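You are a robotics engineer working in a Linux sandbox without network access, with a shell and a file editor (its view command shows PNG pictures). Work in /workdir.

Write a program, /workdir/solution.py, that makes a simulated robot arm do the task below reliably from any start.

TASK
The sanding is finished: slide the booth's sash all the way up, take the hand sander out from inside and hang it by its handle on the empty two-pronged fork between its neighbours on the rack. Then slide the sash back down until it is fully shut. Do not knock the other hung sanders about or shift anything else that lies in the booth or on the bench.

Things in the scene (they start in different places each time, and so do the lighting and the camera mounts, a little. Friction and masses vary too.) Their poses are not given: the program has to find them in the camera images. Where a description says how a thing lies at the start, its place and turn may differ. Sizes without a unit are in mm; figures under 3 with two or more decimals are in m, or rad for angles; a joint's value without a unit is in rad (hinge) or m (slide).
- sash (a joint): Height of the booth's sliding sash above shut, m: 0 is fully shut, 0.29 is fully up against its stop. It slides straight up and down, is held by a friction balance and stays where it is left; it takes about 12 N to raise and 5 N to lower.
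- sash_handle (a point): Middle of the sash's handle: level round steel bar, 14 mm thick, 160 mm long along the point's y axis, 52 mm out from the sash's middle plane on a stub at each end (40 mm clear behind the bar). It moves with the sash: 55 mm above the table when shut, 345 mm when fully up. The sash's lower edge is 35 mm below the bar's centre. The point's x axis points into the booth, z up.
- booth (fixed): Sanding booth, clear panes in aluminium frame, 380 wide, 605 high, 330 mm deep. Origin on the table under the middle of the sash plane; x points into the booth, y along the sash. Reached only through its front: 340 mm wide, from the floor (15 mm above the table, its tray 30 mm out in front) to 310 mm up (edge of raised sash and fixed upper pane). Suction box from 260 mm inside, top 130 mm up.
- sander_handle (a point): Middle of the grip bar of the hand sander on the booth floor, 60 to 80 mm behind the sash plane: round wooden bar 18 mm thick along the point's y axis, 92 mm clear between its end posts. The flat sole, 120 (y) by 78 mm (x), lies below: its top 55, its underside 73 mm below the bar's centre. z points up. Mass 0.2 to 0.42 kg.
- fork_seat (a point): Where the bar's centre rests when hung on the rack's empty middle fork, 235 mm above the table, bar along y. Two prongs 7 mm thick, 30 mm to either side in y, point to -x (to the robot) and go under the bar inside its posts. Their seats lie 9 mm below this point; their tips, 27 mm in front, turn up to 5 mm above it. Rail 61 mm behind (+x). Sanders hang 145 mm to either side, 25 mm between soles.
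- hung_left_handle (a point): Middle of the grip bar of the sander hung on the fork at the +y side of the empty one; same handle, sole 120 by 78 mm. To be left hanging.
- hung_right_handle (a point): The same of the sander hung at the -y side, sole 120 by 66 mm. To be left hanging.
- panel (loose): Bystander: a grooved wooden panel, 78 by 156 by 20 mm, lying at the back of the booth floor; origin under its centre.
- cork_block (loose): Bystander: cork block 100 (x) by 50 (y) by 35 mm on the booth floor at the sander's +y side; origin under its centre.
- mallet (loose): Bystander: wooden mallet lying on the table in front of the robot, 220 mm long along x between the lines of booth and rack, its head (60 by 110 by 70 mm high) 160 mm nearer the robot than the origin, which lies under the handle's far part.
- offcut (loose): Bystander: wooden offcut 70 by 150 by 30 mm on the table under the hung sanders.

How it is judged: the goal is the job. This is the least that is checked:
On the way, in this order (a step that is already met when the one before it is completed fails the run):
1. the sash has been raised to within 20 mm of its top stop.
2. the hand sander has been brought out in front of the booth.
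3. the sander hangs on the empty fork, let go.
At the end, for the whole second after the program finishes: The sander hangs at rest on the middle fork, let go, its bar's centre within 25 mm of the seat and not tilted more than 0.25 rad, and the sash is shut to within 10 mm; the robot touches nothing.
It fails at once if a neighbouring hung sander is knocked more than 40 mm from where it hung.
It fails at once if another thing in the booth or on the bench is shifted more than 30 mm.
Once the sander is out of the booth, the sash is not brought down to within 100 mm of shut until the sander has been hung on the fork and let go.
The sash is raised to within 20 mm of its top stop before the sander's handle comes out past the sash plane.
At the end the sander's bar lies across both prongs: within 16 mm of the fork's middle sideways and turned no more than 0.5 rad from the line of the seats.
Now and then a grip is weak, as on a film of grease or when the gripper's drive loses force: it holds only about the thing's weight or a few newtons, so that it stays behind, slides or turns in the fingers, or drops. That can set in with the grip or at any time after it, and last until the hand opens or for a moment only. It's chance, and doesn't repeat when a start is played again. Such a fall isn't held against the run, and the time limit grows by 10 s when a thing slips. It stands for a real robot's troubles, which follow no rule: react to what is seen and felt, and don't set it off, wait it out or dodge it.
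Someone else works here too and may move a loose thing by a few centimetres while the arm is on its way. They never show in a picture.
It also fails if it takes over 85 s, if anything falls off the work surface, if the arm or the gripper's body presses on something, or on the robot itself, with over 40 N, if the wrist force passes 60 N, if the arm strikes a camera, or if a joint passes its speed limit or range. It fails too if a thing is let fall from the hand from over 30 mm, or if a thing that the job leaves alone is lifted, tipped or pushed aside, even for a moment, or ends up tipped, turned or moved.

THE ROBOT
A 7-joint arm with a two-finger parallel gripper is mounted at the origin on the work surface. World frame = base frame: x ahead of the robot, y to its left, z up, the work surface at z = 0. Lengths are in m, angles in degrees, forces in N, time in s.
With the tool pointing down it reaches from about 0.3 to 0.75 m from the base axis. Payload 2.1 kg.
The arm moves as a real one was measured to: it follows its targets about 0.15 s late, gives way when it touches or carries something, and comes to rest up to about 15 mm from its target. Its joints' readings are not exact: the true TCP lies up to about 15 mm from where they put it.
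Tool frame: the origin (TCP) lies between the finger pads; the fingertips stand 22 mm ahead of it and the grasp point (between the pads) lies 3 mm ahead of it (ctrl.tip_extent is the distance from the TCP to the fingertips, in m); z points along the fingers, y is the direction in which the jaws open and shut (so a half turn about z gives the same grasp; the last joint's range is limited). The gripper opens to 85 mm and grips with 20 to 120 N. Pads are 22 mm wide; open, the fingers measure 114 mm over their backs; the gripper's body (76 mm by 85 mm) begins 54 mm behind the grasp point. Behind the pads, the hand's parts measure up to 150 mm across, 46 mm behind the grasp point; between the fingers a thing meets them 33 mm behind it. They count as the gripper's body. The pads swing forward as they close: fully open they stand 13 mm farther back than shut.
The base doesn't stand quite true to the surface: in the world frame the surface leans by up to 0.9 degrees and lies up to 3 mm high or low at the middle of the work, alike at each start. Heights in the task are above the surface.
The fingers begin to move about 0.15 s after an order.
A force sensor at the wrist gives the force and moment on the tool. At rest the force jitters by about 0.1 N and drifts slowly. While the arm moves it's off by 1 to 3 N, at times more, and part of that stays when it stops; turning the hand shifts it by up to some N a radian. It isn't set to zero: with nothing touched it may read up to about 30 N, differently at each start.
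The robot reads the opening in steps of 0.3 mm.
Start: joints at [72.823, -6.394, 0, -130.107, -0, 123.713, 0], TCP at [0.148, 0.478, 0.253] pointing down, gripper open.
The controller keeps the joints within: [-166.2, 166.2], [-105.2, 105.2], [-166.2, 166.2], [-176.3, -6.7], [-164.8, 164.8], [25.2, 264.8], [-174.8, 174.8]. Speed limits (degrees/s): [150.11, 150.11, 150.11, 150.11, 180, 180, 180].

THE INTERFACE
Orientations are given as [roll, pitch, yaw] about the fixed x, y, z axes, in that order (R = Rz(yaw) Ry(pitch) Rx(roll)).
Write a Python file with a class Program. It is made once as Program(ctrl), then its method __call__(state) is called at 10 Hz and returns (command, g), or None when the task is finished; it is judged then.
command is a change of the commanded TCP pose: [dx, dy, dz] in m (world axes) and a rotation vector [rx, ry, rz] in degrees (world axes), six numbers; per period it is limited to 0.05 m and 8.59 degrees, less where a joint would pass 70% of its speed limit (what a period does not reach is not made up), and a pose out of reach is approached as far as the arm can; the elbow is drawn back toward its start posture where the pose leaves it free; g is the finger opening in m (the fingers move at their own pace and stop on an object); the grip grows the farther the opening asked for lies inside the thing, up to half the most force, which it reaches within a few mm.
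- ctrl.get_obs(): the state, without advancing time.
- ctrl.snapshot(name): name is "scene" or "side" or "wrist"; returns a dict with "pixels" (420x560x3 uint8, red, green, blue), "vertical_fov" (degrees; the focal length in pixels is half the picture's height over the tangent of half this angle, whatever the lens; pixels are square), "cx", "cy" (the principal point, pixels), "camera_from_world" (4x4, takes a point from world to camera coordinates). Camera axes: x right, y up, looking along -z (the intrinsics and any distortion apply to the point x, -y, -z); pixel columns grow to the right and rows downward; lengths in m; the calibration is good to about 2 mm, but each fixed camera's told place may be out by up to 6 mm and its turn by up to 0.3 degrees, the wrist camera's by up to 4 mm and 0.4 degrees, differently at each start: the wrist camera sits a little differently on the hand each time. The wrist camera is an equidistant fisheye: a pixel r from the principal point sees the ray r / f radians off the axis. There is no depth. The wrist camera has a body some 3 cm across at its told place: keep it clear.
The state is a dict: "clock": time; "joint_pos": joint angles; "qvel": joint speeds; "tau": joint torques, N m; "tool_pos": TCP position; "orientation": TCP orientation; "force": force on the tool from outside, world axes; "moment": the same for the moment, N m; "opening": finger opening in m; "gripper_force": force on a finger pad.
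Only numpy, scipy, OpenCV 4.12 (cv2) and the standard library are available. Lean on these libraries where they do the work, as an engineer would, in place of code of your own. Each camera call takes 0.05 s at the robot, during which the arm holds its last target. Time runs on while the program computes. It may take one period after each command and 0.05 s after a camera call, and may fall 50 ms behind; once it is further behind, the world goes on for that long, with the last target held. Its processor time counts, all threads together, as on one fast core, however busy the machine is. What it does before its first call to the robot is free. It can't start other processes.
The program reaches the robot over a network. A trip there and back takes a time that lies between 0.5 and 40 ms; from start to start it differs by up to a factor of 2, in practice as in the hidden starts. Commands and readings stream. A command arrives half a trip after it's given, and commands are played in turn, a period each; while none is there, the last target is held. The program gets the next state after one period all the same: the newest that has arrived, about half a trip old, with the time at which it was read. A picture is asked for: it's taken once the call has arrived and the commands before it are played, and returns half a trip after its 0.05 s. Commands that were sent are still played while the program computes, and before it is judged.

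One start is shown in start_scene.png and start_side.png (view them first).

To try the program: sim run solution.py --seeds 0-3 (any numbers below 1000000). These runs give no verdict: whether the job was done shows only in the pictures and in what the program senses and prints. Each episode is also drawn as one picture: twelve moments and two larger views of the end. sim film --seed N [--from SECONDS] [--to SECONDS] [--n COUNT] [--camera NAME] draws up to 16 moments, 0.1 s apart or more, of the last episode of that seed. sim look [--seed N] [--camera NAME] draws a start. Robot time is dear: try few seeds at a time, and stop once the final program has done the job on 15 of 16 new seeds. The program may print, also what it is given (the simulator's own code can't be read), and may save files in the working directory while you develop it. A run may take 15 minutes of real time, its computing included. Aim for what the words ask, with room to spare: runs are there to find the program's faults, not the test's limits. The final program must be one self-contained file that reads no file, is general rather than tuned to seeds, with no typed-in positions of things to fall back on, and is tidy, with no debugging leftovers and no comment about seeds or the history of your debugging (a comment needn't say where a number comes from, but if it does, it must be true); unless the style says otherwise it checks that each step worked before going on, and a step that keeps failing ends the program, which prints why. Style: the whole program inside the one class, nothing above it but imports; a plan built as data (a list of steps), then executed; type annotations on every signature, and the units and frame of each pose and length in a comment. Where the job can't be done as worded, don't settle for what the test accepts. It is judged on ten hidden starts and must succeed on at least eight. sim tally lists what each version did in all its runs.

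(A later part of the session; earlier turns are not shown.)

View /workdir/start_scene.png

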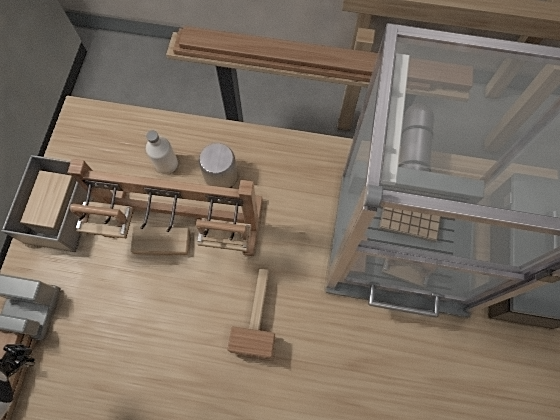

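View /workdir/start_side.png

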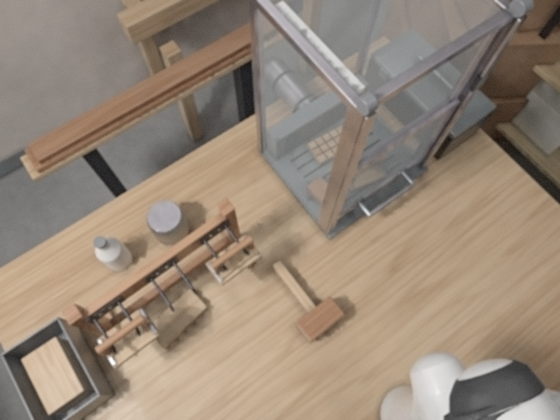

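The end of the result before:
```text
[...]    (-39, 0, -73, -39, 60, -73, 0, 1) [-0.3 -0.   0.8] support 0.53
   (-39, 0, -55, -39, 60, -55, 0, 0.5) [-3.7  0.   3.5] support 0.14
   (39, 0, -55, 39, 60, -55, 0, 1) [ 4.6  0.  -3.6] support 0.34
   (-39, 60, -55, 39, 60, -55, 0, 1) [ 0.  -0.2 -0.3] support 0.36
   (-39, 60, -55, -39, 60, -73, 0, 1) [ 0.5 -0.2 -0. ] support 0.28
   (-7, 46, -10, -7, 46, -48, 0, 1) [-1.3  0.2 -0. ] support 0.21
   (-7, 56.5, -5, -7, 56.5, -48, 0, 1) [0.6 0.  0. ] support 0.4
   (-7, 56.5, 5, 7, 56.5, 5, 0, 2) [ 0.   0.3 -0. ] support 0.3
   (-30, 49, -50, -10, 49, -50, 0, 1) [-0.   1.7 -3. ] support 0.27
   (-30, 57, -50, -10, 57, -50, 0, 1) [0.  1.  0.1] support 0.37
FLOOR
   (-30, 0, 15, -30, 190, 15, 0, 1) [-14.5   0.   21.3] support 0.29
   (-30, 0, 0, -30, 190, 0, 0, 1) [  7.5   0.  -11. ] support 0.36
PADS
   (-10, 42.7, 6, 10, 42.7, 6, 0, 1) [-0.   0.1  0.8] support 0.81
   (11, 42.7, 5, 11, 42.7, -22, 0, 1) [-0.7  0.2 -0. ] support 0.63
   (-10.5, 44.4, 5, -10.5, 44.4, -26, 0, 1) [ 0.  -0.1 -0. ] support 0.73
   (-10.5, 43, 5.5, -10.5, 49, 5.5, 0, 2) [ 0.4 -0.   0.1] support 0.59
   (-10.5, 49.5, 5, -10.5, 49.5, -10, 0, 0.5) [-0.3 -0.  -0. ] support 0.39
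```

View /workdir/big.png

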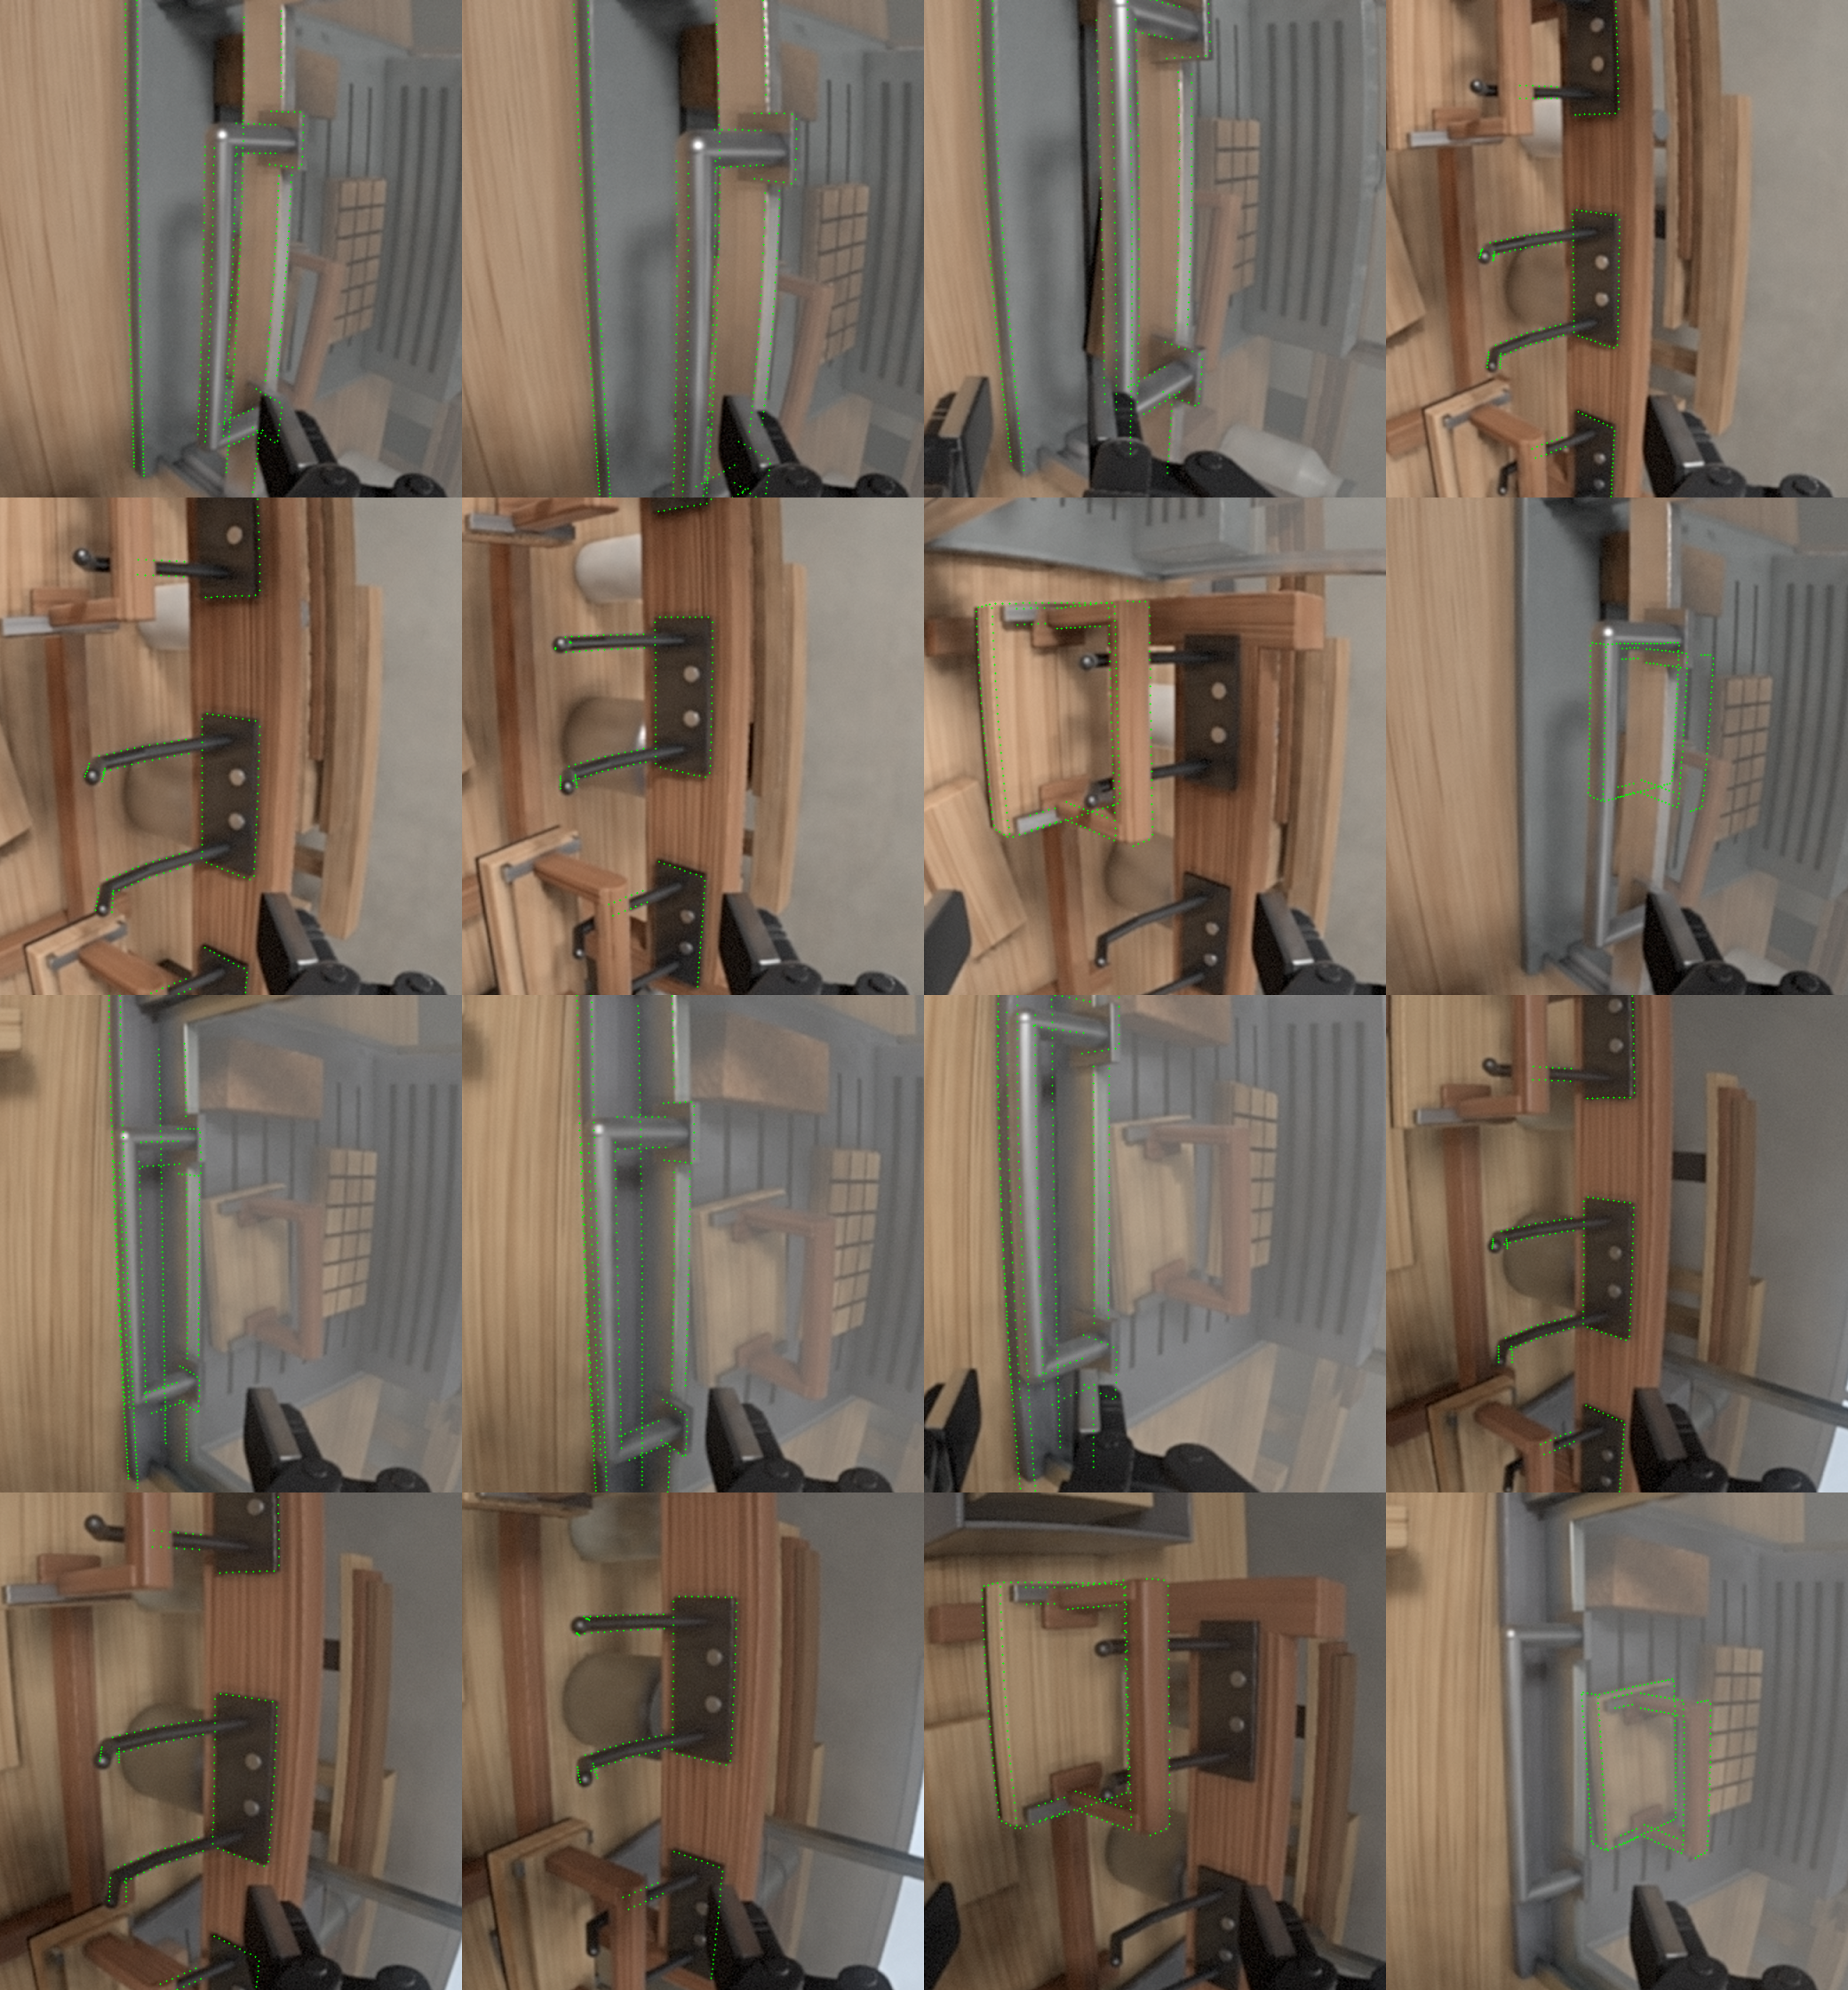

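```bash
cd /workdir; cat > solution.py <<'E'
import itertools
from collections import Counter, deque
from collections.abc import Callable, Generator, Sequence
from functools import partial
from types import SimpleNamespace
from typing import Any, NamedTuple

import cv2
import numpy as np
from scipy.optimize import least_squares
from scipy.spatial.transform import Rotation, Slerp


class Program:
    """Raises the sash, hangs the sander on the empty fork and shuts the sash.

    Things are found by fitting edge models to pictures: roughly with the fixed
    cameras, then with the wrist camera, whose errors the hand shares.

    Unless a comment says otherwise, a pose is a 4x4 matrix in the world frame,
    lengths are in m, angles in degrees and forces in N. The frames of booth,
    handle, sander and fork are the task's: x away from the robot, y along the
    bar, z up. "Pitch" is how far the fingers point below the horizontal.
    """

    Action = Generator[tuple[np.ndarray, float], None, Any]

    class Setback(Exception):
        """A step did not work."""

    class Step(NamedTuple):
        name: str
        action: Callable
        resume: str  # the step to go on from when this one fails
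        tries: int

    # Edge models, in mm in each thing's own frame, mirrored in y. A row is a line:
    # (x0, y0, z0, x1, y1, z1, radius, weight); one with a radius is a round rod.
    BOOTH = (
        (-30, 0, 15, -30, 190, 15, 0, 2), (-30, 190, 15, -12, 190, 15, 0, 2),  # tray
        (30, 189, 15, 250, 189, 15, 0, 1),
        (-12, 190, 40, -12, 190, 590, 0, 0.5), (-12, 170, 40, -12, 170, 590, 0, 0.5),  # post
        (6, 0, 605, 6, 160, 605, 0, 1), (5, 0, 585, 5, 160, 585, 0, 1),  # roof frame
        (25, 0, 605, 25, 160, 605, 0, 1),
        (40, 170, 605, 260, 170, 605, 0, 1), (40, 190, 605, 260, 190, 605, 0, 1),
    )
    HANDLE = (
        (0, 0, 0, 0, 78, 0, 7, 1), (8, 80, 0, 38, 80, 0, 7, 3),  # bar and stub
        (-6.3, 0, 3, -6.3, 78, 3, 0, 0.7),  # where the bench's reflection in the bar ends
        (47, 0, -7, 47, 62, -7, 0, 1), (57, 0, -7, 57, 62, -7, 0, 0.7),  # the sash's lower rail
        (47, 100, -7, 47, 150, -7, 0, 0.7), (47, 0, -35, 47, 150, -35, 0, 0.5),
        (43, 66, 12, 43, 94, 12, 0, 1), (43, 66, 12, 43, 66, -12, 0, 1.5),  # the stub's plate
        (43, 94, 12, 43, 94, -12, 0, 1),
    )
    FORK = (
        (-27, 30, 5, -12, 30, -12.5, 3.5, 1), (-12, 30, -12.5, 12, 30, -12.5, 3.5, 2),  # prong
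        (12, 30, -12.5, 40, 30, -7, 3.5, 2),
        (61, 0, 19, 61, 42, 19, 0, 1), (58, 0, -16, 58, 42, -16, 0, 1),  # plate
        (60, 42.5, -16, 60, 42.5, 19, 0, 1.5),
        (60, 102.5, -16, 60, 102.5, 19, 0, 1), (61, 103, 19, 61, 187, 19, 0, 0.5),  # next fork
        (12, 115, -12.5, 40, 115, -7, 3.5, 1),
    )
    RACK = FORK + (
        (12, 175, -12.5, 40, 175, -7, 3.5, 1), (0, 90, 0, 0, 200, 0, 9, 1),  # far prong, hung bar
        (61, 42, -28, 61, 103, -28, 0, 1), (80, 0, 38, 80, 200, 38, 0, 1),  # rail
    )
    SANDER = (
        (0, 0, 0, 0, 56, 0, 9, 1.5), (-7, 56.5, 5, 7, 56.5, 5, 0, 2),  # bar
        (-7, 46, -10, -7, 46, -48, 0, 1), (-7, 56.5, -5, -7, 56.5, -48, 0, 1),  # post
        (-39, 0, -73, -39, 60, -73, 0, 1), (-39, 0, -55, -39, 60, -55, 0, 0.5),  # sole
        (39, 0, -55, 39, 60, -55, 0, 1), (-39, 60, -55, 39, 60, -55, 0, 1),
        (-39, 60, -55, -39, 60, -73, 0, 1),
        (-30, 49, -50, -10, 49, -50, 0, 1), (-30, 57, -50, -10, 57, -50, 0, 1),  # paper clamp
    )
    PADS = (  # fully open, in the tool frame
        (-10, 42.7, 6, 10, 42.7, 6, 0, 1), (11, 42.7, 5, 11, 42.7, -22, 0, 1),
        (-10.5, 44.4, 5, -10.5, 44.4, -26, 0, 1), (-10.5, 43, 5.5, -10.5, 49, 5.5, 0, 2),
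        (-10.5, 49.5, 5, -10.5, 49.5, -10, 0, 0.5),
    )

    PERIOD = 0.1  # s
    UNSEEN = np.array([0.9, 0.6, 0.3, 0.1])  # share of the last commands not yet in the readings
    OPEN, AJAR, SHUT = 0.085, 0.048, 0.0  # finger openings, m
    HANDLE_X, HANDLE_SHUT, HANDLE_UP = -0.052, 0.055, 0.345  # sash handle, m, booth frame
    FLOOR, SEAT = 0.015, 0.235  # booth floor and fork seat, m above the bench
    BAR = 0.073  # the sander's bar, m above its sole's underside
    OVER_TIPS = 0.028  # the bar's height over the seat as it passes the prongs' tips, m

    def __init__(self, ctrl: Any) -> None:
        self.ctrl = ctrl
        self.plan = [
            self.Step("survey", self._survey, "survey", 2),
            self.Step("go to the booth", self._go_to_booth, "go to the booth", 2),
            self.Step("raise the sash", partial(self._slide_sash, self.HANDLE_UP), "raise the sash", 4),
            self.Step("pick up the sander", self._pick, "pick up the sander", 5),
            self.Step("carry it to the rack", self._carry, "pick up the sander", 3),
            self.Step("hang it", self._hang, "pick up the sander", 4),
            self.Step("return to the booth", self._return_to_booth, "return to the booth", 2),
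            self.Step("shut the sash", partial(self._slide_sash, self.HANDLE_SHUT), "shut the sash", 4),
        ]
        self.run = self._execute()
        self.state: dict = {}
        self.hand = np.eye(4)  # TCP pose as read
        self.aim = np.eye(4)  # TCP pose as wanted
        self.sent = deque([np.zeros(6)] * len(self.UNSEEN), maxlen=len(self.UNSEEN))
        self.grip = self.OPEN
        self.zero = np.zeros(3)  # force reading with nothing touched, world axes
        self.told_mount = self.mount = np.eye(4)  # wrist camera in the tool frame: told, measured
        self.side = 1.0  # sign of the booth's y; the wrist camera is kept on that side of the hand
        self.booth = self.handle = self.fork = self.sander = np.eye(4)
        self.held: np.ndarray | None = None  # the sander in the tool frame while it is gripped
        self.dropped = False

    def __call__(self, state: dict) -> tuple[np.ndarray, float] | None:
        self.state = state
        self.hand = self._pose(*state["tool_pos"], *state["orientation"])
        return next(self.run, None)

    def _execute(self) -> Action:
        """Runs the plan; a step that keeps failing ends the program."""
        names = [step.name for step in self.plan]
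        failures: Counter = Counter()
        index = 0
        while index < len(self.plan):
            step = self.plan[index]
            try:
                yield from step.action()
                index += 1
            except self.Setback as why:
                failures[step.name] += 1
                print(f"{self.state['clock']:.1f} s: could not {step.name}: {why}")
                if failures[step.name] >= step.tries:
                    print(f"Giving up: '{step.name}' failed {step.tries} times.")
                    return
                index = names.index(step.resume)
        print("Done: the sander hangs on the fork and the sash is shut.")

    # ------------------------------------------------------------------ steps

    def _survey(self) -> Action:
        """Finds booth and rack with the fixed cameras and the wrist camera's true mount."""
        self.aim = self.hand
        self._tare()
        shot = self.ctrl.snapshot("wrist")
        self.told_mount = np.linalg.inv(shot["camera_from_world"] @ self.hand)
        pads = self._find("fingers", self.PADS, [self._view(shot, fisheye=True)], self.hand,
                          (6, 6, 6, 0.05, 0.05, 0.05), (1.5, 1.5, 2, 9, 9, 9), 0.35, spacing=2)
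        self.mount = np.linalg.inv(pads) @ self.hand @ self.told_mount

        views = [self._view(self.ctrl.snapshot(name), fisheye=False) for name in ("scene", "side")]
        ahead = self._pose(0.55, 0, 0)  # middle of the searched part of the bench
        self.booth = self._level(self._find("booth", self.BOOTH, views, ahead, (160, 420, 3, 0.5, 0.5, 16),
                                            (8, 12, 9, 9, 9, 4), 0.15, spacing=20))
        self.fork = self._level(self._find("rack", self.RACK, views, ahead @ self._pose(0, 0, self.SEAT),
                                           (160, 420, 3, 0.5, 0.5, 20), (8, 8, 9, 9, 9, 4), 0.2, spacing=10))
        self.side = float(np.sign(self.booth[1, 3]))
        self.sander = self.booth @ self._pose(0.07, 0, self.FLOOR + self.BAR)
        yield from self._send(np.zeros(6))

    def _go_to_booth(self) -> Action:
        """Goes to the booth and finds the handle, for the sash may stand partly open."""
        front = min(self.booth[0, 3] - 0.12, self.fork[0, 3] - 0.09, 0.42)
        vias = [self._tool(self._pose(front, 0.1, 0.33, 0, 0, 10), 65)] if self.aim[1, 3] > 0.4 else []
        yield from self._move(*vias, self._tool(self.booth, 55, -0.12, -0.03, 0.25), speed=0.35, turn=75)
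        views = [(yield from self._look())]
        yield from self._move(self._tool(self.booth, 48, -0.135, -0.03, 0.18))
        views.append((yield from self._look()))
        self.handle = self._level(self._find(
            "sash handle", self.HANDLE, views, self.booth @ self._pose(self.HANDLE_X, 0, 0.105),
            (28, 28, 72, 0.7, 0.7, 2), (4, 4, 4, 9, 9, 9), 0.15))

    def _slide_sash(self, height: float) -> Action:
        """Takes the handle and slides it to its stop at `height` (m, booth frame)."""
        end = self.booth[2, 3] + height
        way = 1.0 if height == self.HANDLE_UP else -1.0
        self.grip = self.AJAR
        pitch = self._sash_pitch(self.handle[2, 3])
        try:
            self._tare()
            yield from self._move(self._tool(self.handle, pitch, back=0.035), self._tool(self.handle, pitch),
                                  speed=0.12, settle=0.003)
            yield from self._close(0.014)
            yield from self._push_to_stop(way, end)
        finally:
            pass
        yield from self._leave_handle()
        if way * (end - self.handle[2, 3]) > 0.02:
            raise self.Setback("the handle is seen short of its stop")

    def _push_to_stop(self, way: float, end: float) -> Action:
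        """Moves the gripped handle up (way 1) or down (-1) until its stop, near world z `end`, is felt."""
        stop_force = 25.0 if way > 0 else 16.0
        given = np.zeros(2)  # how far the hand has given way sideways, world x and y
        speed = 0.0
        pitch = self._sash_pitch(self.hand[2, 3])
        for _ in range(90):
            force = self._force()
            z = self.hand[2, 3] + self._unseen()[2]
            left = way * (end - z)
            if self.state["opening"] < 0.008:
                problem = "the handle slipped out of the fingers"
                break
            self.handle[2, 3] = self.hand[2, 3]
            if -way * force[2] > stop_force and left < 0.03:
                return
            if np.linalg.norm(force) > 38 or left < -0.045:
                problem = "the sash's stop was not felt where it should be"
                break
            speed = min(speed + 0.04, float(np.clip(3 * (left - 0.008), 0.025, 0.16)))
            give = np.clip(given + 2e-4 * (force[:2] - np.clip(force[:2], -4, 4)), -0.012, 0.012) - given
            given += give
            turn = self._sash_pitch(z) - pitch
            pitch += turn
            yield from self._send(np.r_[give, way * speed * self.PERIOD, turn * self.handle[:3, 1]])
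        else:
            problem = "the sash did not arrive"
        yield from self._leave_handle()
        raise self.Setback(problem)

    def _leave_handle(self) -> Action:
        """Lets go of the handle, backs off and sees where it is."""
        yield from self._relax()
        yield from self._open()
        pitch = self._sash_pitch(self.handle[2, 3])
        yield from self._move(self.aim @ self._pose(0, 0, -0.04),
                              self._tool(self.handle, pitch, 0, -0.025, 0.015, back=0.085), speed=0.18)
        yield from self._see_handle()

    def _see_handle(self) -> Action:
        view = yield from self._look()
        self.handle = self._level(self._find("sash handle", self.HANDLE, [view], self.handle,
                                             (12, 15, 24, 0.7, 0.7, 1.5), (3, 3, 3, 9, 9, 9), 0.15))

    def _sash_pitch(self, z: float) -> float:
        """Pitch for the handle at world z: steep enough low down to keep the wrist off the bench."""
        return float(np.interp(z, (self.HANDLE_SHUT, self.HANDLE_UP), (45, 32)))

    def _pick(self) -> Action:
        """Finds the sander, grips its bar in the middle and lifts it a little."""
        if self.held is not None:
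            return
        self.grip = self.AJAR + 0.012
        pitch = 40 if self.side > 0 else 31
        front = self.handle.copy()
        front[2, 3] = self.booth[2, 3]
        front = front @ self._pose(-self.HANDLE_X, 0, 0)
        vias = [self._tool(front, pitch, -0.125, -0.03, 0.28)] if self.aim[2, 3] > 0.3 else []
        yield from self._move(*vias, self._tool(front, pitch, -0.08, -0.04, 0.19))
        view = yield from self._look()
        self.sander = self._level(self._find(
            "sander", self.SANDER, [view], front @ self._pose(0.08, 0, self.FLOOR + self.BAR),
            (54, 96, 12, 1, 1, 36), (6, 6, 6, 9, 9, 6), 0.15))
        yield from self._move(self._tool(self.sander, pitch, 0, -0.02, back=0.055), speed=0.2)
        view = yield from self._look()
        self.sander = self._level(self._find("sander", self.SANDER, [view], self.sander,
                                             (44, 44, 6, 1, 1, 18), (4, 4, 4, 9, 9, 6), 0.15))
        self._tare()
        grasp = self._tool(self.sander, pitch)
        yield from self._move(self._tool(self.sander, pitch, back=0.035), grasp, speed=0.1, settle=0.002)
        yield from self._close(0.018)
        self.held = np.linalg.inv(grasp) @ self.sander
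        yield from self._move(self._pose(0, 0, 0.02) @ self.aim, speed=0.08)
        self._see_held((yield from self._look()))

    def _carry(self) -> Action:
        """Brings the sander out of the booth and to the front of the fork."""
        to_tool = np.linalg.inv(self.held)
        y = (np.linalg.inv(self.booth) @ self.hand)[1, 3]
        path = [self.booth @ self._pose(-0.02, y, 0.12) @ to_tool,
                self.booth @ self._pose(-0.09, y, 0.165) @ to_tool]
        x = self._lane()
        pitch = self._pitch_of(self.hand)
        tilt = max(0.0, self._reachable_pitch(x, 0, 0.23) - pitch)
        path.append(self._pose(x, 0, 0.23, 0, tilt, 0) @ to_tool)
        path.append(self.fork @ self._pose(-0.105, 0, 0) @ to_tool)
        yield from self._move(*path, speed=0.22, turn=35)

    def _hang(self) -> Action:
        """Passes the bar over the prongs' tips, sets it down on their seats and lets go."""
        views = [(yield from self._look())]
        self._see_held(views[0])
        self.fork = self._level(self._find("fork", self.FORK, views, self.fork,
                                           (28, 28, 24, 0.7, 0.7, 2), (4, 4, 4, 9, 9, 9), 0.15))
        yield from self._move(self._holding_at(-0.06, self.OVER_TIPS), speed=0.12, settle=0.002)
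        views.append((yield from self._look()))
        self._see_held(views[1])
        self.fork = self._level(self._find("fork", self.FORK, views, self.fork,
                                           (9, 9, 9, 0.7, 0.7, 2), (3, 3, 3, 9, 9, 9), 0.15))
        self._tare()
        yield from self._move(self._holding_at(-0.055, self.OVER_TIPS), self._holding_at(0, self.OVER_TIPS),
                              speed=0.07, settle=0.003, limit=8)
        self._tare()
        seated = yield from self._move(self._holding_at(0, -0.012), speed=0.03, settle=0.003,
                                       until=lambda: self._force()[2] > 4)
        if not seated:
            raise self.Setback("the prongs were not felt")
        self.held = None
        yield from self._open()
        yield from self._move(self.aim @ self._pose(0, 0, -0.04), self.aim @ self._pose(0.02, 0, -0.085), speed=0.15)
        view = yield from self._look()
        self.sander = self._find("sander", self.SANDER, [view], self.fork, (20, 20, 12, 5, 12, 10),
                                 (4, 4, 4, 9, 6, 5), 0.15)

    def _return_to_booth(self) -> Action:
        pitch = self._sash_pitch(self.handle[2, 3])
        x = self._lane()
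        yield from self._move(self._tool(self._pose(x, 0, 0.38), max(50, self._reachable_pitch(x, 0, 0.38))),
                              self._tool(self.handle, pitch, 0, -0.025, 0.015, back=0.085), speed=0.3)
        yield from self._see_handle()

    def _see_held(self, view: SimpleNamespace) -> None:
        """Measures how the sander sits in the fingers."""
        turned = self.held.copy()
        turned[:3, 3] = 0
        found = self._find("sander in the hand", self.SANDER, [view], view.tool, (24, 1.5, 24, 42, 12, 0.7),
                           (3, 9, 4, 6, 6, 9), 0.12, base=turned)
        self.held = np.linalg.inv(view.tool) @ found

    def _holding_at(self, x: float, z: float) -> np.ndarray:
        """TCP pose that puts the held sander upright at x, z in the fork's frame."""
        return self.fork @ self._pose(x, 0, z) @ np.linalg.inv(self.held)

    def _lane(self) -> float:
        """World x at which the tilted sander passes clear of the booth's and the rack's inner ends."""
        booth = self.booth @ [-0.09, -0.19 * self.side, 0, 1]
        rack = self.fork @ [-0.10, 0.2 * self.side, 0, 1]
        return float(min(booth[0], rack[0]))

    # --------------------------------------------------------------- geometry

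    @staticmethod
    def _pose(x: float, y: float, z: float, roll: float = 0, pitch: float = 0, yaw: float = 0) -> np.ndarray:
        pose = np.eye(4)
        pose[:3, :3] = Rotation.from_euler("xyz", (roll, pitch, yaw), degrees=True).as_matrix()
        pose[:3, 3] = x, y, z
        return pose

    def _level(self, pose: np.ndarray) -> np.ndarray:
        """The same place and heading, upright."""
        return self._pose(*pose[:3, 3], 0, 0, np.degrees(np.arctan2(-pose[0, 1], pose[1, 1])))

    def _tool(self, frame: np.ndarray, pitch: float, x: float = 0, y: float = 0, z: float = 0,
              back: float = 0) -> np.ndarray:
        """TCP pose with the jaws across a bar along the frame's y axis.

        The grasp point is `back` short of the point x, y, z of `frame`; y counts
        toward the wrist camera's side.
        """
        return (frame @ self._pose(x, y * self.side, z, 0, pitch + 90, 0)
                @ self._pose(0, 0, -0.003 - back, 0, 0, -90 * self.side))

    @staticmethod
    def _pitch_of(tool: np.ndarray) -> float:
        return float(np.degrees(np.arcsin(-tool[2, 2])))

    @staticmethod
    def _reachable_pitch(x: float, y: float, z: float) -> float:
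        """Least pitch at which the wrist stays far enough from the shoulder, with the TCP at world x, y, z."""
        pitch = np.arange(25.0, 80.0)
        cos, sin = np.cos(np.radians(pitch)), np.sin(np.radians(pitch))
        # The wrist lies 258 mm behind the TCP and 88 mm off the tool's axis; the shoulder is 333 mm up.
        span = np.sqrt((x - 0.258 * cos - 0.088 * sin) ** 2 + y ** 2 + (z + 0.258 * sin - 0.088 * cos - 0.333) ** 2)
        return float(pitch[span < 0.225].max(initial=pitch[0]))

    @staticmethod
    def _gap(goal: np.ndarray, start: np.ndarray) -> np.ndarray:
        """The command that leads from one pose to another: m and degrees, world axes."""
        turn = Rotation.from_matrix(goal[:3, :3] @ start[:3, :3].T).as_rotvec(degrees=True)
        return np.r_[goal[:3, 3] - start[:3, 3], turn]

    # ----------------------------------------------------------------- motion

    def _send(self, command: np.ndarray) -> Action:
        scale = max(1.0, np.linalg.norm(command[:3]) / 0.048, np.linalg.norm(command[3:]) / 8.5)
        self.sent.appendleft(command / scale)
        yield command / scale, self.grip

    def _unseen(self) -> np.ndarray:
        """The part of the commands sent that the readings do not show yet."""
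        return self.UNSEEN @ np.array(self.sent)

    def _tare(self) -> None:
        self.zero = np.array(self.state["force"])

    def _force(self) -> np.ndarray:
        return self.state["force"] - self.zero

    def _move(self, *poses: np.ndarray, speed: float = 0.25, turn: float = 50, settle: float = 0.006,
              limit: float = 15, until: Callable[[], bool] = bool) -> Action:
        """Leads the TCP through `poses` at `speed` (m/s) and `turn` (degrees/s), to within `settle` of the last.

        Returns True if `until` stopped it early. A force over `limit` or a lost sander is a setback.
        """
        knots = np.array([self.aim, *poses])
        gaps = [self._gap(b, a) for a, b in itertools.pairwise(knots)]
        times = np.cumsum([0, *(max(np.linalg.norm(g[:3]) / speed, np.linalg.norm(g[3:]) / turn, 1e-3) for g in gaps)])
        turns = Slerp(times, Rotation.from_matrix(knots[:, :3, :3]))
        now, pace, waited = 0.0, 0.0, 0
        while True:
            if self.held is not None and self.state["opening"] < 0.011:
                self.held, self.dropped, self.aim = None, True, self.hand
                raise self.Setback("the sander slipped out of the fingers")
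            if until():
                yield from self._halt()
                return True
            if np.linalg.norm(self._force()) > limit:
                yield from self._halt()
                yield from self._relax()
                raise self.Setback("the hand ran into something")
            error = self._gap(self.aim, self.hand) - self._unseen()
            behind = np.linalg.norm(error[:3]) > 0.02 or np.linalg.norm(error[3:]) > 6
            waited += behind or now == times[-1]
            if now == times[-1]:
                miss = self._gap(self.aim, self.hand)
                if np.linalg.norm(miss[:3]) < settle and np.linalg.norm(miss[3:]) < 500 * settle:
                    return False
                if waited > 15 and np.linalg.norm(miss[:3]) < settle + 0.004:
                    return False
            if waited > 40:
                self.aim = self.hand
                raise self.Setback("the arm does not get there")
            pace = min(pace + 0.3, 0.3 if behind else 1.0, np.sqrt(5 * (times[-1] - now)))
            now = min(times[-1], now + pace * self.PERIOD)
            goal = self._pose(*(np.interp(now, times, knots[:, axis, 3]) for axis in range(3)))
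            goal[:3, :3] = turns(now).as_matrix()
            command = self._gap(goal, self.aim) + 0.4 * error
            self.aim = goal
            yield from self._send(command)

    def _halt(self) -> Action:
        """Takes back what the arm has not done yet, so that it stays where it is."""
        self.aim = self.hand
        yield from self._send(-self._unseen())

    def _relax(self) -> Action:
        """Gives way until the force on the hand is small."""
        for _ in range(15):
            force = self._force()
            if np.linalg.norm(force) < 5:
                break
            yield from self._send(np.r_[1.5e-4 * force, 0, 0, 0])
        self.aim = self.hand

    def _close(self, width: float) -> Action:
        """Grips a bar `width` thick."""
        self.grip = self.SHUT
        for tick in range(15):
            before = self.state["opening"]
            yield from self._send(np.zeros(6))
            if tick > 3 and abs(before - self.state["opening"]) < 0.0005:
                break
        if abs(self.state["opening"] - width) > 0.005:
            raise self.Setback(f"the fingers shut to {1000 * self.state['opening']:.0f} mm, not on the bar")

    def _open(self) -> Action:
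        self.grip = self.AJAR
        for _ in range(12):
            yield from self._send(np.zeros(6))
            if self.state["opening"] > self.AJAR - 0.01:
                break
        self.aim = self.hand

    # ----------------------------------------------------------------- vision

    def _look(self) -> Action:
        """Returns the wrist camera's view once the arm has come to rest."""
        for _ in range(6):
            if np.abs(self.state["qvel"]).max() < 6:
                break
            yield from self._send(np.zeros(6))
        shot = self.ctrl.snapshot("wrist")
        tool = np.linalg.inv(self.told_mount @ shot["camera_from_world"])
        view = self._view({**shot, "camera_from_world": np.linalg.inv(tool @ self.mount)}, True, hide_hand=True)
        view.tool = tool
        self.sent.extend([np.zeros(6)] * len(self.UNSEEN))
        return view

    @staticmethod
    def _view(shot: dict, fisheye: bool, hide_hand: bool = False) -> SimpleNamespace:
        """A picture's camera and its edges, as two-channel maps of the gradient with its angle doubled."""
        logs = np.log(cv2.GaussianBlur(shot["pixels"].astype(np.float32), (0, 0), 0.9) + 25)
        shades = cv2.transform(logs, np.float32([[0.33, 0.33, 0.33], [1.5, 0, -1.5], [2, -2, 0]]))
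        gx, gy = cv2.Sobel(shades, -1, 1, 0, scale=1 / 8), cv2.Sobel(shades, -1, 0, 1, scale=1 / 8)
        xx, yy, xy = (cv2.transform(p, np.ones((1, 3), np.float32)) for p in (gx * gx, gy * gy, gx * gy))
        raw = cv2.merge([xx - yy, 2 * xy])
        if hide_hand:  # the hand is black and fills only the rows from 255 down
            hand = (logs[..., 0] < np.log(85)).astype(np.uint8)
            hand[:255] = 0
            raw[cv2.dilate(hand, np.ones((11, 11))) > 0] = 0
        edges = raw / (xx + yy + 0.05 ** 2)[..., None]
        blur = 3.0 if fisheye else 1.7  # pixels
        clutter = 0.7 * cv2.blur(edges, (round(10 * blur) | 1,) * 2)
        return SimpleNamespace(
            from_world=np.diag([1.0, -1, -1, 1]) @ shot["camera_from_world"], fisheye=fisheye,
            focal=float(len(logs) / 2 / np.tan(np.radians(shot["vertical_fov"]) / 2)),
            centre=(float(shot["cx"]), float(shot["cy"])), raw=raw,
            levels=[cv2.GaussianBlur(edges, (0, 0), s) - clutter for s in (blur, blur / 2)] + [edges - clutter])

    @staticmethod
    def _sample(lines: Sequence, spacing: float, base: np.ndarray) -> np.ndarray:
        """Points `spacing` mm apart on an edge model moved by `base`: place (m), direction, radius (m), weight."""
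        points = []
        for *ends, radius, weight in lines:
            a, b = np.reshape(ends, (2, 3)) / 1000
            length = np.linalg.norm(b - a)
            count = max(2, round(1000 * length / spacing))
            for k, mirror, flank in itertools.product(range(count), (1, -1), (1, -1) if radius else (0,)):
                axes = base[:3, :3] * (1, mirror, 1)
                points.append([*axes @ (a + (b - a) * (k + 0.5) / count) + base[:3, 3], *axes @ (b - a) / length,
                               flank * radius / 1000, weight * length / count])
        model = np.array(points, np.float32)
        model[:, 7] /= model[:, 7].sum()
        return model

    @staticmethod
    def _shifted(guess: np.ndarray, offsets: np.ndarray) -> np.ndarray:
        """Poses at offsets (x, y, z in mm, roll, pitch, yaw) in the frame of `guess`."""
        offsets = np.reshape(offsets, (-1, 6))
        poses = np.tile(np.eye(4), (len(offsets), 1, 1))
        poses[:, :3, :3] = Rotation.from_euler("xyz", offsets[:, 3:], degrees=True).as_matrix()
        poses[:, :3, 3] = offsets[:, :3] / 1000
        return guess @ poses

    @staticmethod
    def _outline(model: np.ndarray, view: SimpleNamespace, poses: np.ndarray) -> tuple[np.ndarray, ...]:
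        """Pixel column, row and edge normal of each model point (columns) at each pose (rows)."""
        def project(x: np.ndarray, y: np.ndarray, z: np.ndarray) -> tuple[np.ndarray, np.ndarray]:
            r = np.sqrt(x * x + y * y) + 1e-9
            scale = view.focal * (np.arctan2(r, z) / r if view.fisheye else 1 / z)
            return x * scale + view.centre[0], y * scale + view.centre[1]

        seen = (view.from_world @ poses).astype(model.dtype)
        x, y, z = (seen[:, i, :3] @ model[:, :3].T + seen[:, i, 3:] for i in range(3))
        a, b, c = (seen[:, i, :3] @ model[:, 3:6].T for i in range(3))
        sx, sy, sz = b * z - c * y, c * x - a * z, a * y - b * x  # from a rod's axis toward its outline
        out = model[:, 6] / np.sqrt(sx * sx + sy * sy + sz * sz + 1e-12)
        x, y, z = x + out * sx, y + out * sy, z + out * sz
        u, v = project(x, y, z)
        u_on, v_on = project(x + 1e-3 * a, y + 1e-3 * b, z + 1e-3 * c)
        nu, nv = v_on - v, u - u_on
        length = np.sqrt(nu * nu + nv * nv) + 1e-9
        return u, v, nu / length, nv / length

    @staticmethod
    def _strength(edges: np.ndarray, u: np.ndarray, v: np.ndarray, nu: np.ndarray, nv: np.ndarray) -> np.ndarray:
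        """How strong an edge with normal nu, nv is at the pixels u, v."""
        found = cv2.remap(edges, u.astype(np.float32), v.astype(np.float32), cv2.INTER_LINEAR)
        return np.maximum(found[..., 0] * (nu * nu - nv * nv) + found[..., 1] * 2 * nu * nv, 0)

    def _score(self, model: np.ndarray, views: list, poses: np.ndarray, level: int) -> np.ndarray:
        """Mean edge strength under the model at each pose, from 0 to 1."""
        return np.concatenate([
            np.mean([self._strength(view.levels[level], *self._outline(model, view, batch)) @ model[:, 7]
                     for view in views], axis=0)
            for batch in np.array_split(poses, len(poses) // 400 + 1)])

    def _refine(self, model: np.ndarray, views: list, guess: np.ndarray, offset: np.ndarray,
                reach: np.ndarray) -> np.ndarray:
        """Draws the model onto the nearest edges by robust least squares; returns the new offset."""
        model = model.astype(float)

        def marks(view: SimpleNamespace, radius: int) -> tuple[np.ndarray, ...]:
            u, v, nu, nv = self._outline(model, view, self._shifted(guess, offset))
            across = np.arange(-radius, radius + 0.1, 0.5)[:, None]
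            slope = np.sqrt(self._strength(view.raw, u + across * nu, v + across * nv, nu, nv))
            peaks = np.zeros_like(slope)
            peaks[1:-1] = slope[1:-1] * (slope[1:-1] >= np.maximum(slope[2:], slope[:-2]))
            peaks /= peaks + 0.03
            best = (peaks * np.exp(-0.7 * (across / radius) ** 2)).argmax(axis=0)
            weight = peaks[best, np.arange(len(best))] * np.sqrt(model[:, 7] * len(model))
            return u + across[best, 0] * nu, v + across[best, 0] * nv, nu, nv, weight

        def misfit(offsets: np.ndarray) -> np.ndarray:
            parts = [3 * np.atleast_2d(offsets) / reach]
            for view, (mark_u, mark_v, nu, nv, weight) in zip(views, targets):
                u, v, _, _ = self._outline(model, view, self._shifted(guess, offsets))
                error = ((u - mark_u) * nu + (v - mark_v) * nv) * weight
                parts.append(error / (1 + (error / 0.8) ** 2) ** 0.25)
            return np.hstack(parts)

        def slopes(at: np.ndarray) -> np.ndarray:
            values = misfit(at + np.vstack([np.zeros(6), 0.01 * np.eye(6)]))
            return (values[1:] - values[0]).T / 0.01

        for radius in (5, 3) if views[0].fisheye else (2, 2):
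            targets = [marks(view, radius) for view in views]
            offset = least_squares(lambda at: misfit(at)[0], offset, slopes, x_scale=np.minimum(reach, 3),
                                   max_nfev=6).x
        return offset

    def _fit(self, lines: Sequence, views: list, guess: np.ndarray, reach: Sequence, step: Sequence,
             spacing: float = 4, base: np.ndarray = np.eye(4)) -> tuple[np.ndarray, float]:
        """Best pose `guess @ offset @ base` of an edge model, and its score.

        Offsets (mm and degrees, in the frame of `guess`) are tried out to `reach` on a grid of
        `step`; the best few are then narrowed down and refined.
        """
        reach, step = np.array(reach, float), np.array(step, float)
        sparse, dense = self._sample(lines, 3 * spacing, base), self._sample(lines, spacing, base)
        axes = [np.arange(-(r // s), r // s + 1) * s for r, s in zip(reach, step)]
        grid = np.stack(np.meshgrid(*axes), axis=-1).reshape(-1, 6)
        scores = self._score(sparse, views, self._shifted(guess, grid), 0)
        best = np.zeros((12, 6))
        for row in best:
            row[:] = grid[scores.argmax()]
            scores[(np.abs(grid - row) <= 1.5 * step).all(axis=1)] = -1
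        noise = np.random.default_rng(0)
        for spread, level in ((0.7, 1), (0.35, 1), (0.2, 2)):
            trials = best[:, None] + spread * np.minimum(step, reach) * noise.normal(size=(len(best), 100, 6))
            trials[:, 0] = best
            scores = self._score(sparse, views, self._shifted(guess, trials), level).reshape(len(best), -1)
            best = trials[np.arange(len(best)), scores.argmax(axis=1)]
        offsets = [self._refine(dense, views, guess, row, reach) for row in best[np.argsort(-scores.max(axis=1))[:3]]]
        poses = self._shifted(guess, np.array(offsets))
        scores = self._score(dense, views, poses, 2)
        return poses[scores.argmax()] @ base, float(scores.max())

    def _find(self, name: str, lines: Sequence, views: list, guess: np.ndarray, reach: Sequence, step: Sequence,
              least: float, **options: Any) -> np.ndarray:
        """As _fit, but a score under `least` is a setback."""
        pose, score = self._fit(lines, views, guess, reach, step, **options)
        if score < least:
            raise self.Setback(f"cannot see the {name}")
        return pose
E
cat > devtail.py <<'E'

import pickle, time, os
np.set_printoptions(precision=1, suppress=True, linewidth=200)
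Base = Program
def show(T): return np.r_[T[:3,3]*1e3, Rotation.from_matrix(T[:3,:3]).as_euler('xyz',degrees=True)].round(1)
class Program(Base):
    def __init__(s, c):
        super().__init__(c); s.log=[]; s.fits=[]; s.tag=f'{time.time():.4f}'; s.cur=''
        def wrap(st):
            def a():
                s.cur=st.name; print(f"{s.state['clock']:.1f} == {st.name}", s.state['joint_pos'].round()); yield from st.action()
            return st._replace(action=a)
        s.plan=[wrap(x) for x in s.plan]
    def __call__(s, st):
        HOOK(s, st)
        r=super().__call__(st)
        s.log.append((st,s.aim.copy(),r,s.cur,s.zero))
        if r is None or (st['clock']>84.5 and len(s.log)%30==0):
            pickle.dump((s.log,s.fits),open(f'd/run_{s.tag}.pkl','wb')); print('FILE',f'd/run_{s.tag}.pkl')
        return r
    def _view(s, shot, fisheye, hide_hand=False):
        v=Base._view(shot,fisheye,hide_hand); v.shot=(shot,fisheye,hide_hand); return v
    def _fit(s, lines, views, guess, reach, step, spacing=4, base=np.eye(4)):
        p,sc=super()._fit(lines,views,guess,reach,step,spacing,base)
        nm=[k for k in dir(Base) if getattr(Base,k) is lines][0]
        print(f"{s.state['clock']:.1f}   {nm}", show(p), 'd', show(np.linalg.inv(guess)@p@np.linalg.inv(base)), round(sc,2))
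        s.fits.append((nm,[v.shot for v in views],guess.copy(),reach,step,spacing,base,p,sc,s.state['clock'])); return p,sc
def HOOK(s, st): pass
E
cat > go.sh <<'E'
#!/bin/bash
cat solution.py devtail.py $2 > dev.py
sim run dev.py --seeds $1 > last.log; awk '/^seed/{s=$2+0} /FILE/{printf "mv %s d/r%03d.pkl 2>/dev/null\n",$2,s}' last.log | sh; grep -v FILE last.log
E
chmod +x go.sh
cat > dr.py <<'E'
import sys,pickle,cv2,numpy as np
from solution import Program as P
def draw(nm,shot,p,k=1):
    v=P._view(*shot);im=cv2.resize(shot[0]['pixels'][:,:,::-1],None,fx=k,fy=k,interpolation=cv2.INTER_CUBIC)
    u,w,_,_=P._outline(P._sample(getattr(P,nm),3 if v.fisheye else 8,np.eye(4)),v,p[None])
    for a,b in zip(u[0],w[0]):
        if 0<=a<559 and 0<=b<419: im[int((b+.5)*k),int((a+.5)*k)]=(0,255,0)
    return im
def sheet(ims,f,n=4):
    ims=ims+[ims[0]*0]*(-len(ims)%n);cv2.imwrite(f,np.vstack([np.hstack(ims[i:i+n]) for i in range(0,len(ims),n)]))
if __name__=='__main__':
  for s in sys.argv[1:]:
    log,fits=pickle.load(open(f'd/r{int(s):03d}.pkl','rb'));ims=[]
    for nm,shots,g,*_,p,sc,t in fits[3:]:
        im=draw(nm,shots[-1],p);cv2.putText(im,f'{t:.1f} {nm} {sc:.2f}',(5,15),0,.5,(0,255,255));ims.append(im[:380,60:520])
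    sheet(ims,f'f{s}.png')
E
./go.sh 0-1; python3 dr.py 0 1
```

```text
seed 0: ran (62.66 s, 1.42 s of it while the program computed)
  peaks (forces smoothed over 0.04 s; joint_speed as a share of its limit): {'wrist_N': 27.99, 'joint_speed': 0.72}
  printed:
    0.0 == survey [  73.   -6.    0. -130.   -0.  124.    0.]
    0.0   PADS [147.  480.1 251.8 180.    0.3  72.8] d [ 2.2 -1.3 -0.8 -0.  -0.  -0. ] 0.69
    0.0   BOOTH [577.5 223.4  -2.1   0.2   0.1  -4.4] d [ 27.5 223.4  -2.1   0.2   0.1  -4.4] 0.37
    0.0   RACK [ 596.5 -239.   235.2   -0.    -0.1   -0.6] d [  46.5 -239.     0.2   -0.    -0.1   -0.6] 0.37
    0.6 == go to the booth [  73.   -6.    0. -130.   -0.  124.   -0.]
    5.0   HANDLE [545.4 215.2 107.5  -0.2  -0.1  -2.7] d [ 20.7 -10.6   4.6  -0.2  -0.1   1.7] 0.34
    5.0 == raise the sash [ -41.  -32.   70. -163.  -31.  187.  162.]
    13.7   HANDLE [532.8 224.8 347.6  -0.   -0.5  -2.7] d [-13.    9.   10.   -0.   -0.5  -0. ] 0.43
    13.7 == pick up the sander [ -14.  -44.   39. -159.  -17.  175.  139.]
    15.2   SANDER [673.6 269.2  67.2  -0.5  -0.8  -3.6] d [  6.5  51.1 -18.7  -0.5  -0.8  -0.8] 0.44
    16.8   SANDER [662.5 260.2  56.8   0.1   0.7  -2.6] d [-10.5  -9.7 -10.4   0.1   0.7   0.9] 0.34
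    19.8 s: could not pick up the sander: the fingers shut to 0 mm, not on the bar
    19.8 == pick up the sander [-106.  -60.  125. -120.  -16.  201.  163.]
    21.2   SANDER [653.9 159.2  86.7  -0.2   0.1 -13.4] d [ -7.9 -59.7   0.8  -0.2   0.1 -10.7] 0.43
    22.6   SANDER [654.3 157.5  88.   -0.4  -1.2 -14.7] d [ 0.8 -1.6  1.3 -0.4 -1.2 -1.2] 0.44
    26.1   SANDER [657.8 156.3 103.5   0.1   2.7 -15.9] d [ 3.2  0.8  8.3 -3.1  2.  -0.1] 0.26
    26.1 == carry it to the rack [-104.  -52.  118. -130.  -16.  198.  164.]
    30.0 == hang it [ -78.    9.   27. -144.  -79.  218.  126.]
    30.5   SANDER [ 495.7 -237.4  233.2    0.2    1.2    0.2] d [ 3.7  0.8 11.3 -1.3 -0.4 -0.1] 0.29
    30.5   FORK [ 625.8 -235.8  234.7    0.1    0.    -1.5] d [29.2  3.5 -0.5  0.1  0.  -0.9] 0.29
    32.9   SANDER [ 570.8 -206.1  258.4    1.4  -25.1   -2. ] d [-25.    1.4  17.   25.2  -0.8   0.3] 0.28
    32.9   FORK [ 614.4 -237.6  222.7   -0.1    0.4   -0.3] d [-11.3  -2.1 -12.   -0.1   0.4   1.2] 0.21
    37.3 s: could not hang it: the hand ran into something
    37.3 == pick up the sander [  27.   42.  -81. -110.  -95.  240.  164.]
    37.3 == carry it to the rack [  27.   42.  -81. -110.  -95.  240.  164.]
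    38.0 s: could not carry it to the rack: the hand ran into something
    38.0 == pick up the sander [  23.   36.  -73. -117.  -95.  234.  164.]
    38.0 == carry it to the rack [  23.   36.  -73. -117.  -95.  234.  164.]
    42.4 == hang it [  23.   57.  -89. -114.  -91.  258.  175.]
    42.4   SANDER [ 511.4 -267.4  206.5   -8.2   33.    -7.1] d [  7.7   0.6  30.2 -33.5   7.4  -0.3] 0.26
    42.4   FORK [ 594.4 -239.3  230.8   -0.2    0.4   -0.6] d [-20.   -1.8   8.   -0.2   0.4  -0.3] 0.33
    45.5   SANDER [ 530.1 -236.1  264.5    1.4   -6.9   -0. ] d [ 5.1 -0.2 24.5  6.4 -1.1 -0.3] 0.27
    45.5   FORK [ 594.8 -239.4  230.6   -0.5    0.2   -0.5] d [ 0.4 -0.1 -0.2 -0.5  0.2  0.1] 0.24
    48.2 s: could not hang it: the hand ran into something
    48.2 == pick up the sander [ -43.   18.   -2. -123.  -87.  223.  144.]
    48.2 == carry it to the rack [ -43.   18.   -2. -123.  -87.  223.  144.]
    52.5 == hang it [ -54.   12.   -1. -141.  -85.  230.  128.]
    52.6   SANDER [ 492.2 -238.5  229.6   -0.5   -0.5   -0.1] d [ 7.  -0.1 25.2 -0.1  0.9 -0.5] 0.26
    52.6   FORK [ 614.9 -233.5  236.9    0.1   -0.    -2. ] d [20.   6.1  6.2  0.1 -0.  -1.5] 0.29
    55.1   SANDER [ 535.9 -229.6  272.     1.    -2.9   -0.9] d [ 2.7  0.9  7.7  3.4 -1.8 -0.2] 0.29
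    55.1   FORK [ 607.9 -235.8  224.2   -0.4    0.1   -0.7] d [ -6.8  -2.5 -12.7  -0.4   0.1   1.3] 0.22
    57.4 s: could not hang it: the hand ran into something
    57.4 == pick up the sander [ -52.   15.    8. -125.  -88.  219.  145.]
    57.4 == carry it to the rack [ -52.   15.    8. -125.  -88.  219.  145.]
    59.5 s: could not carry it to the rack: the hand ran into something
    59.5 == pick up the sander [ -54.   17.   12. -129.  -80.  217.  136.]
    59.5 == carry it to the rack [ -54.   17.   12. -129.  -80.  217.  136.]
    61.4 s: could not carry it to the rack: the hand ran into something
    Giving up: 'carry it to the rack' failed 3 times.
seed 1: stopped at 34.85 s: the arm or the gripper's body pressed on something with over 40 N (gripper body/arm wrist3 on rack_c11) (34.85 s, 1.14 s of it while the program computed)
  peaks (forces smoothed over 0.04 s; joint_speed as a share of its limit): {'wrist_N': 53.17, 'joint_speed': 0.75}
  printed:
    0.0 == survey [  73.   -6.    0. -130.    0.  124.   -0.]
    0.0   PADS [ 150.7  478.3  251.  -180.     0.3   72.8] d [ 1.6  2.8 -0.1  0.   0.   0. ] 0.73
    0.0   BOOTH [ 566.8 -138.6   -2.4    0.2    0.2    4.3] d [  16.8 -138.6   -2.4    0.2    0.2    4.3] 0.37
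    0.0   RACK [486.9 313.  236.5  -0.   -0.   -2.8] d [-63.1 313.    1.5  -0.   -0.   -2.8] 0.42
    0.8 == go to the booth [  73.   -6.    0. -130.    0.  124.    0.]
    5.4   HANDLE [ 522.4 -141.9   57.7   -0.1    0.     5.6] d [  7.5   0.  -44.9  -0.1   0.    1.3] 0.33
    5.4 == raise the sash [  30.  -17.  -66. -170.  -37.  199.  -96.]
    15.9   HANDLE [ 523.5 -148.3  347.1   -0.4    0.1    5.9] d [ 0.4 -6.4 -3.9 -0.4  0.1  0.3] 0.36
    15.9 == pick up the sander [   7.  -53.  -27. -166.   15.  172. -131.]
    17.3   SANDER [ 653.2 -152.7   91.5   -0.1    0.1   12.5] d [ -3.4 -17.8   5.8  -0.1   0.1   6.5] 0.44
    18.8   SANDER [ 657.8 -153.2   85.    -0.6    0.9   12.2] d [ 4.3 -1.5 -6.5 -0.6  0.9 -0.3] 0.37
    22.6   SANDER [ 653.3 -178.7  112.8    3.2  -45.5   14.8] d [-22.4   0.3  -8.3 -45.2   6.   -0.4] 0.16
    22.6 == carry it to the rack [ 100.  -66. -115. -132.    5.  208. -164.]
    28.1 == hang it [ 141.   38.  -99. -133.   30.  129.  -63.]
    28.7   SANDER [386.6 343.2 230.3  -1.3  25.8  -6. ] d [ 2.5  1.2 -5.  25.7 -1.4 -0.4] 0.17
    28.7   FORK [512.7 313.1 220.9  -0.   -0.   -2.5] d [ 25.8   1.3 -15.6  -0.   -0.    0.3] 0.2
    31.6 s: could not hang it: the hand ran into something
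    31.6 == pick up the sander [ 142.   39.  -98. -145.   15.  162.  -51.]
    31.6 == carry it to the rack [ 142.   39.  -98. -145.   15.  162.  -51.]
    32.3 s: could not carry it to the rack: the hand ran into something
    32.3 == pick up the sander [ 141.   38.  -97. -146.   14.  166.  -50.]
    32.3 == carry it to the rack [ 141.   38.  -97. -146.   14.  166.  -50.]
    34.1 s: could not carry it to the rack: the hand ran into something
    34.1 == pick up the sander [ 148.   25. -110. -162.   11.  179.  -63.]
    34.1 == carry it to the rack [ 148.   25. -110. -162.   11.  179.  -63.]
seed 0 drawn, picture: /workdir/pics/film_28_0.png
seed 1 drawn, picture: /workdir/pics/film_28_1.png
2 run
Traceback (most recent call last):
  File "/workdir/dr.py", line 13, in <module>
    log,fits=pickle.load(open(f'd/r{int(s):03d}.pkl','rb'));ims=[]
                         ~~~~^^^^^^^^^^^^^^^^^^^^^^^^^^^^^
FileNotFoundError: [Errno 2] No such file or directory: 'd/r001.pkl'
```

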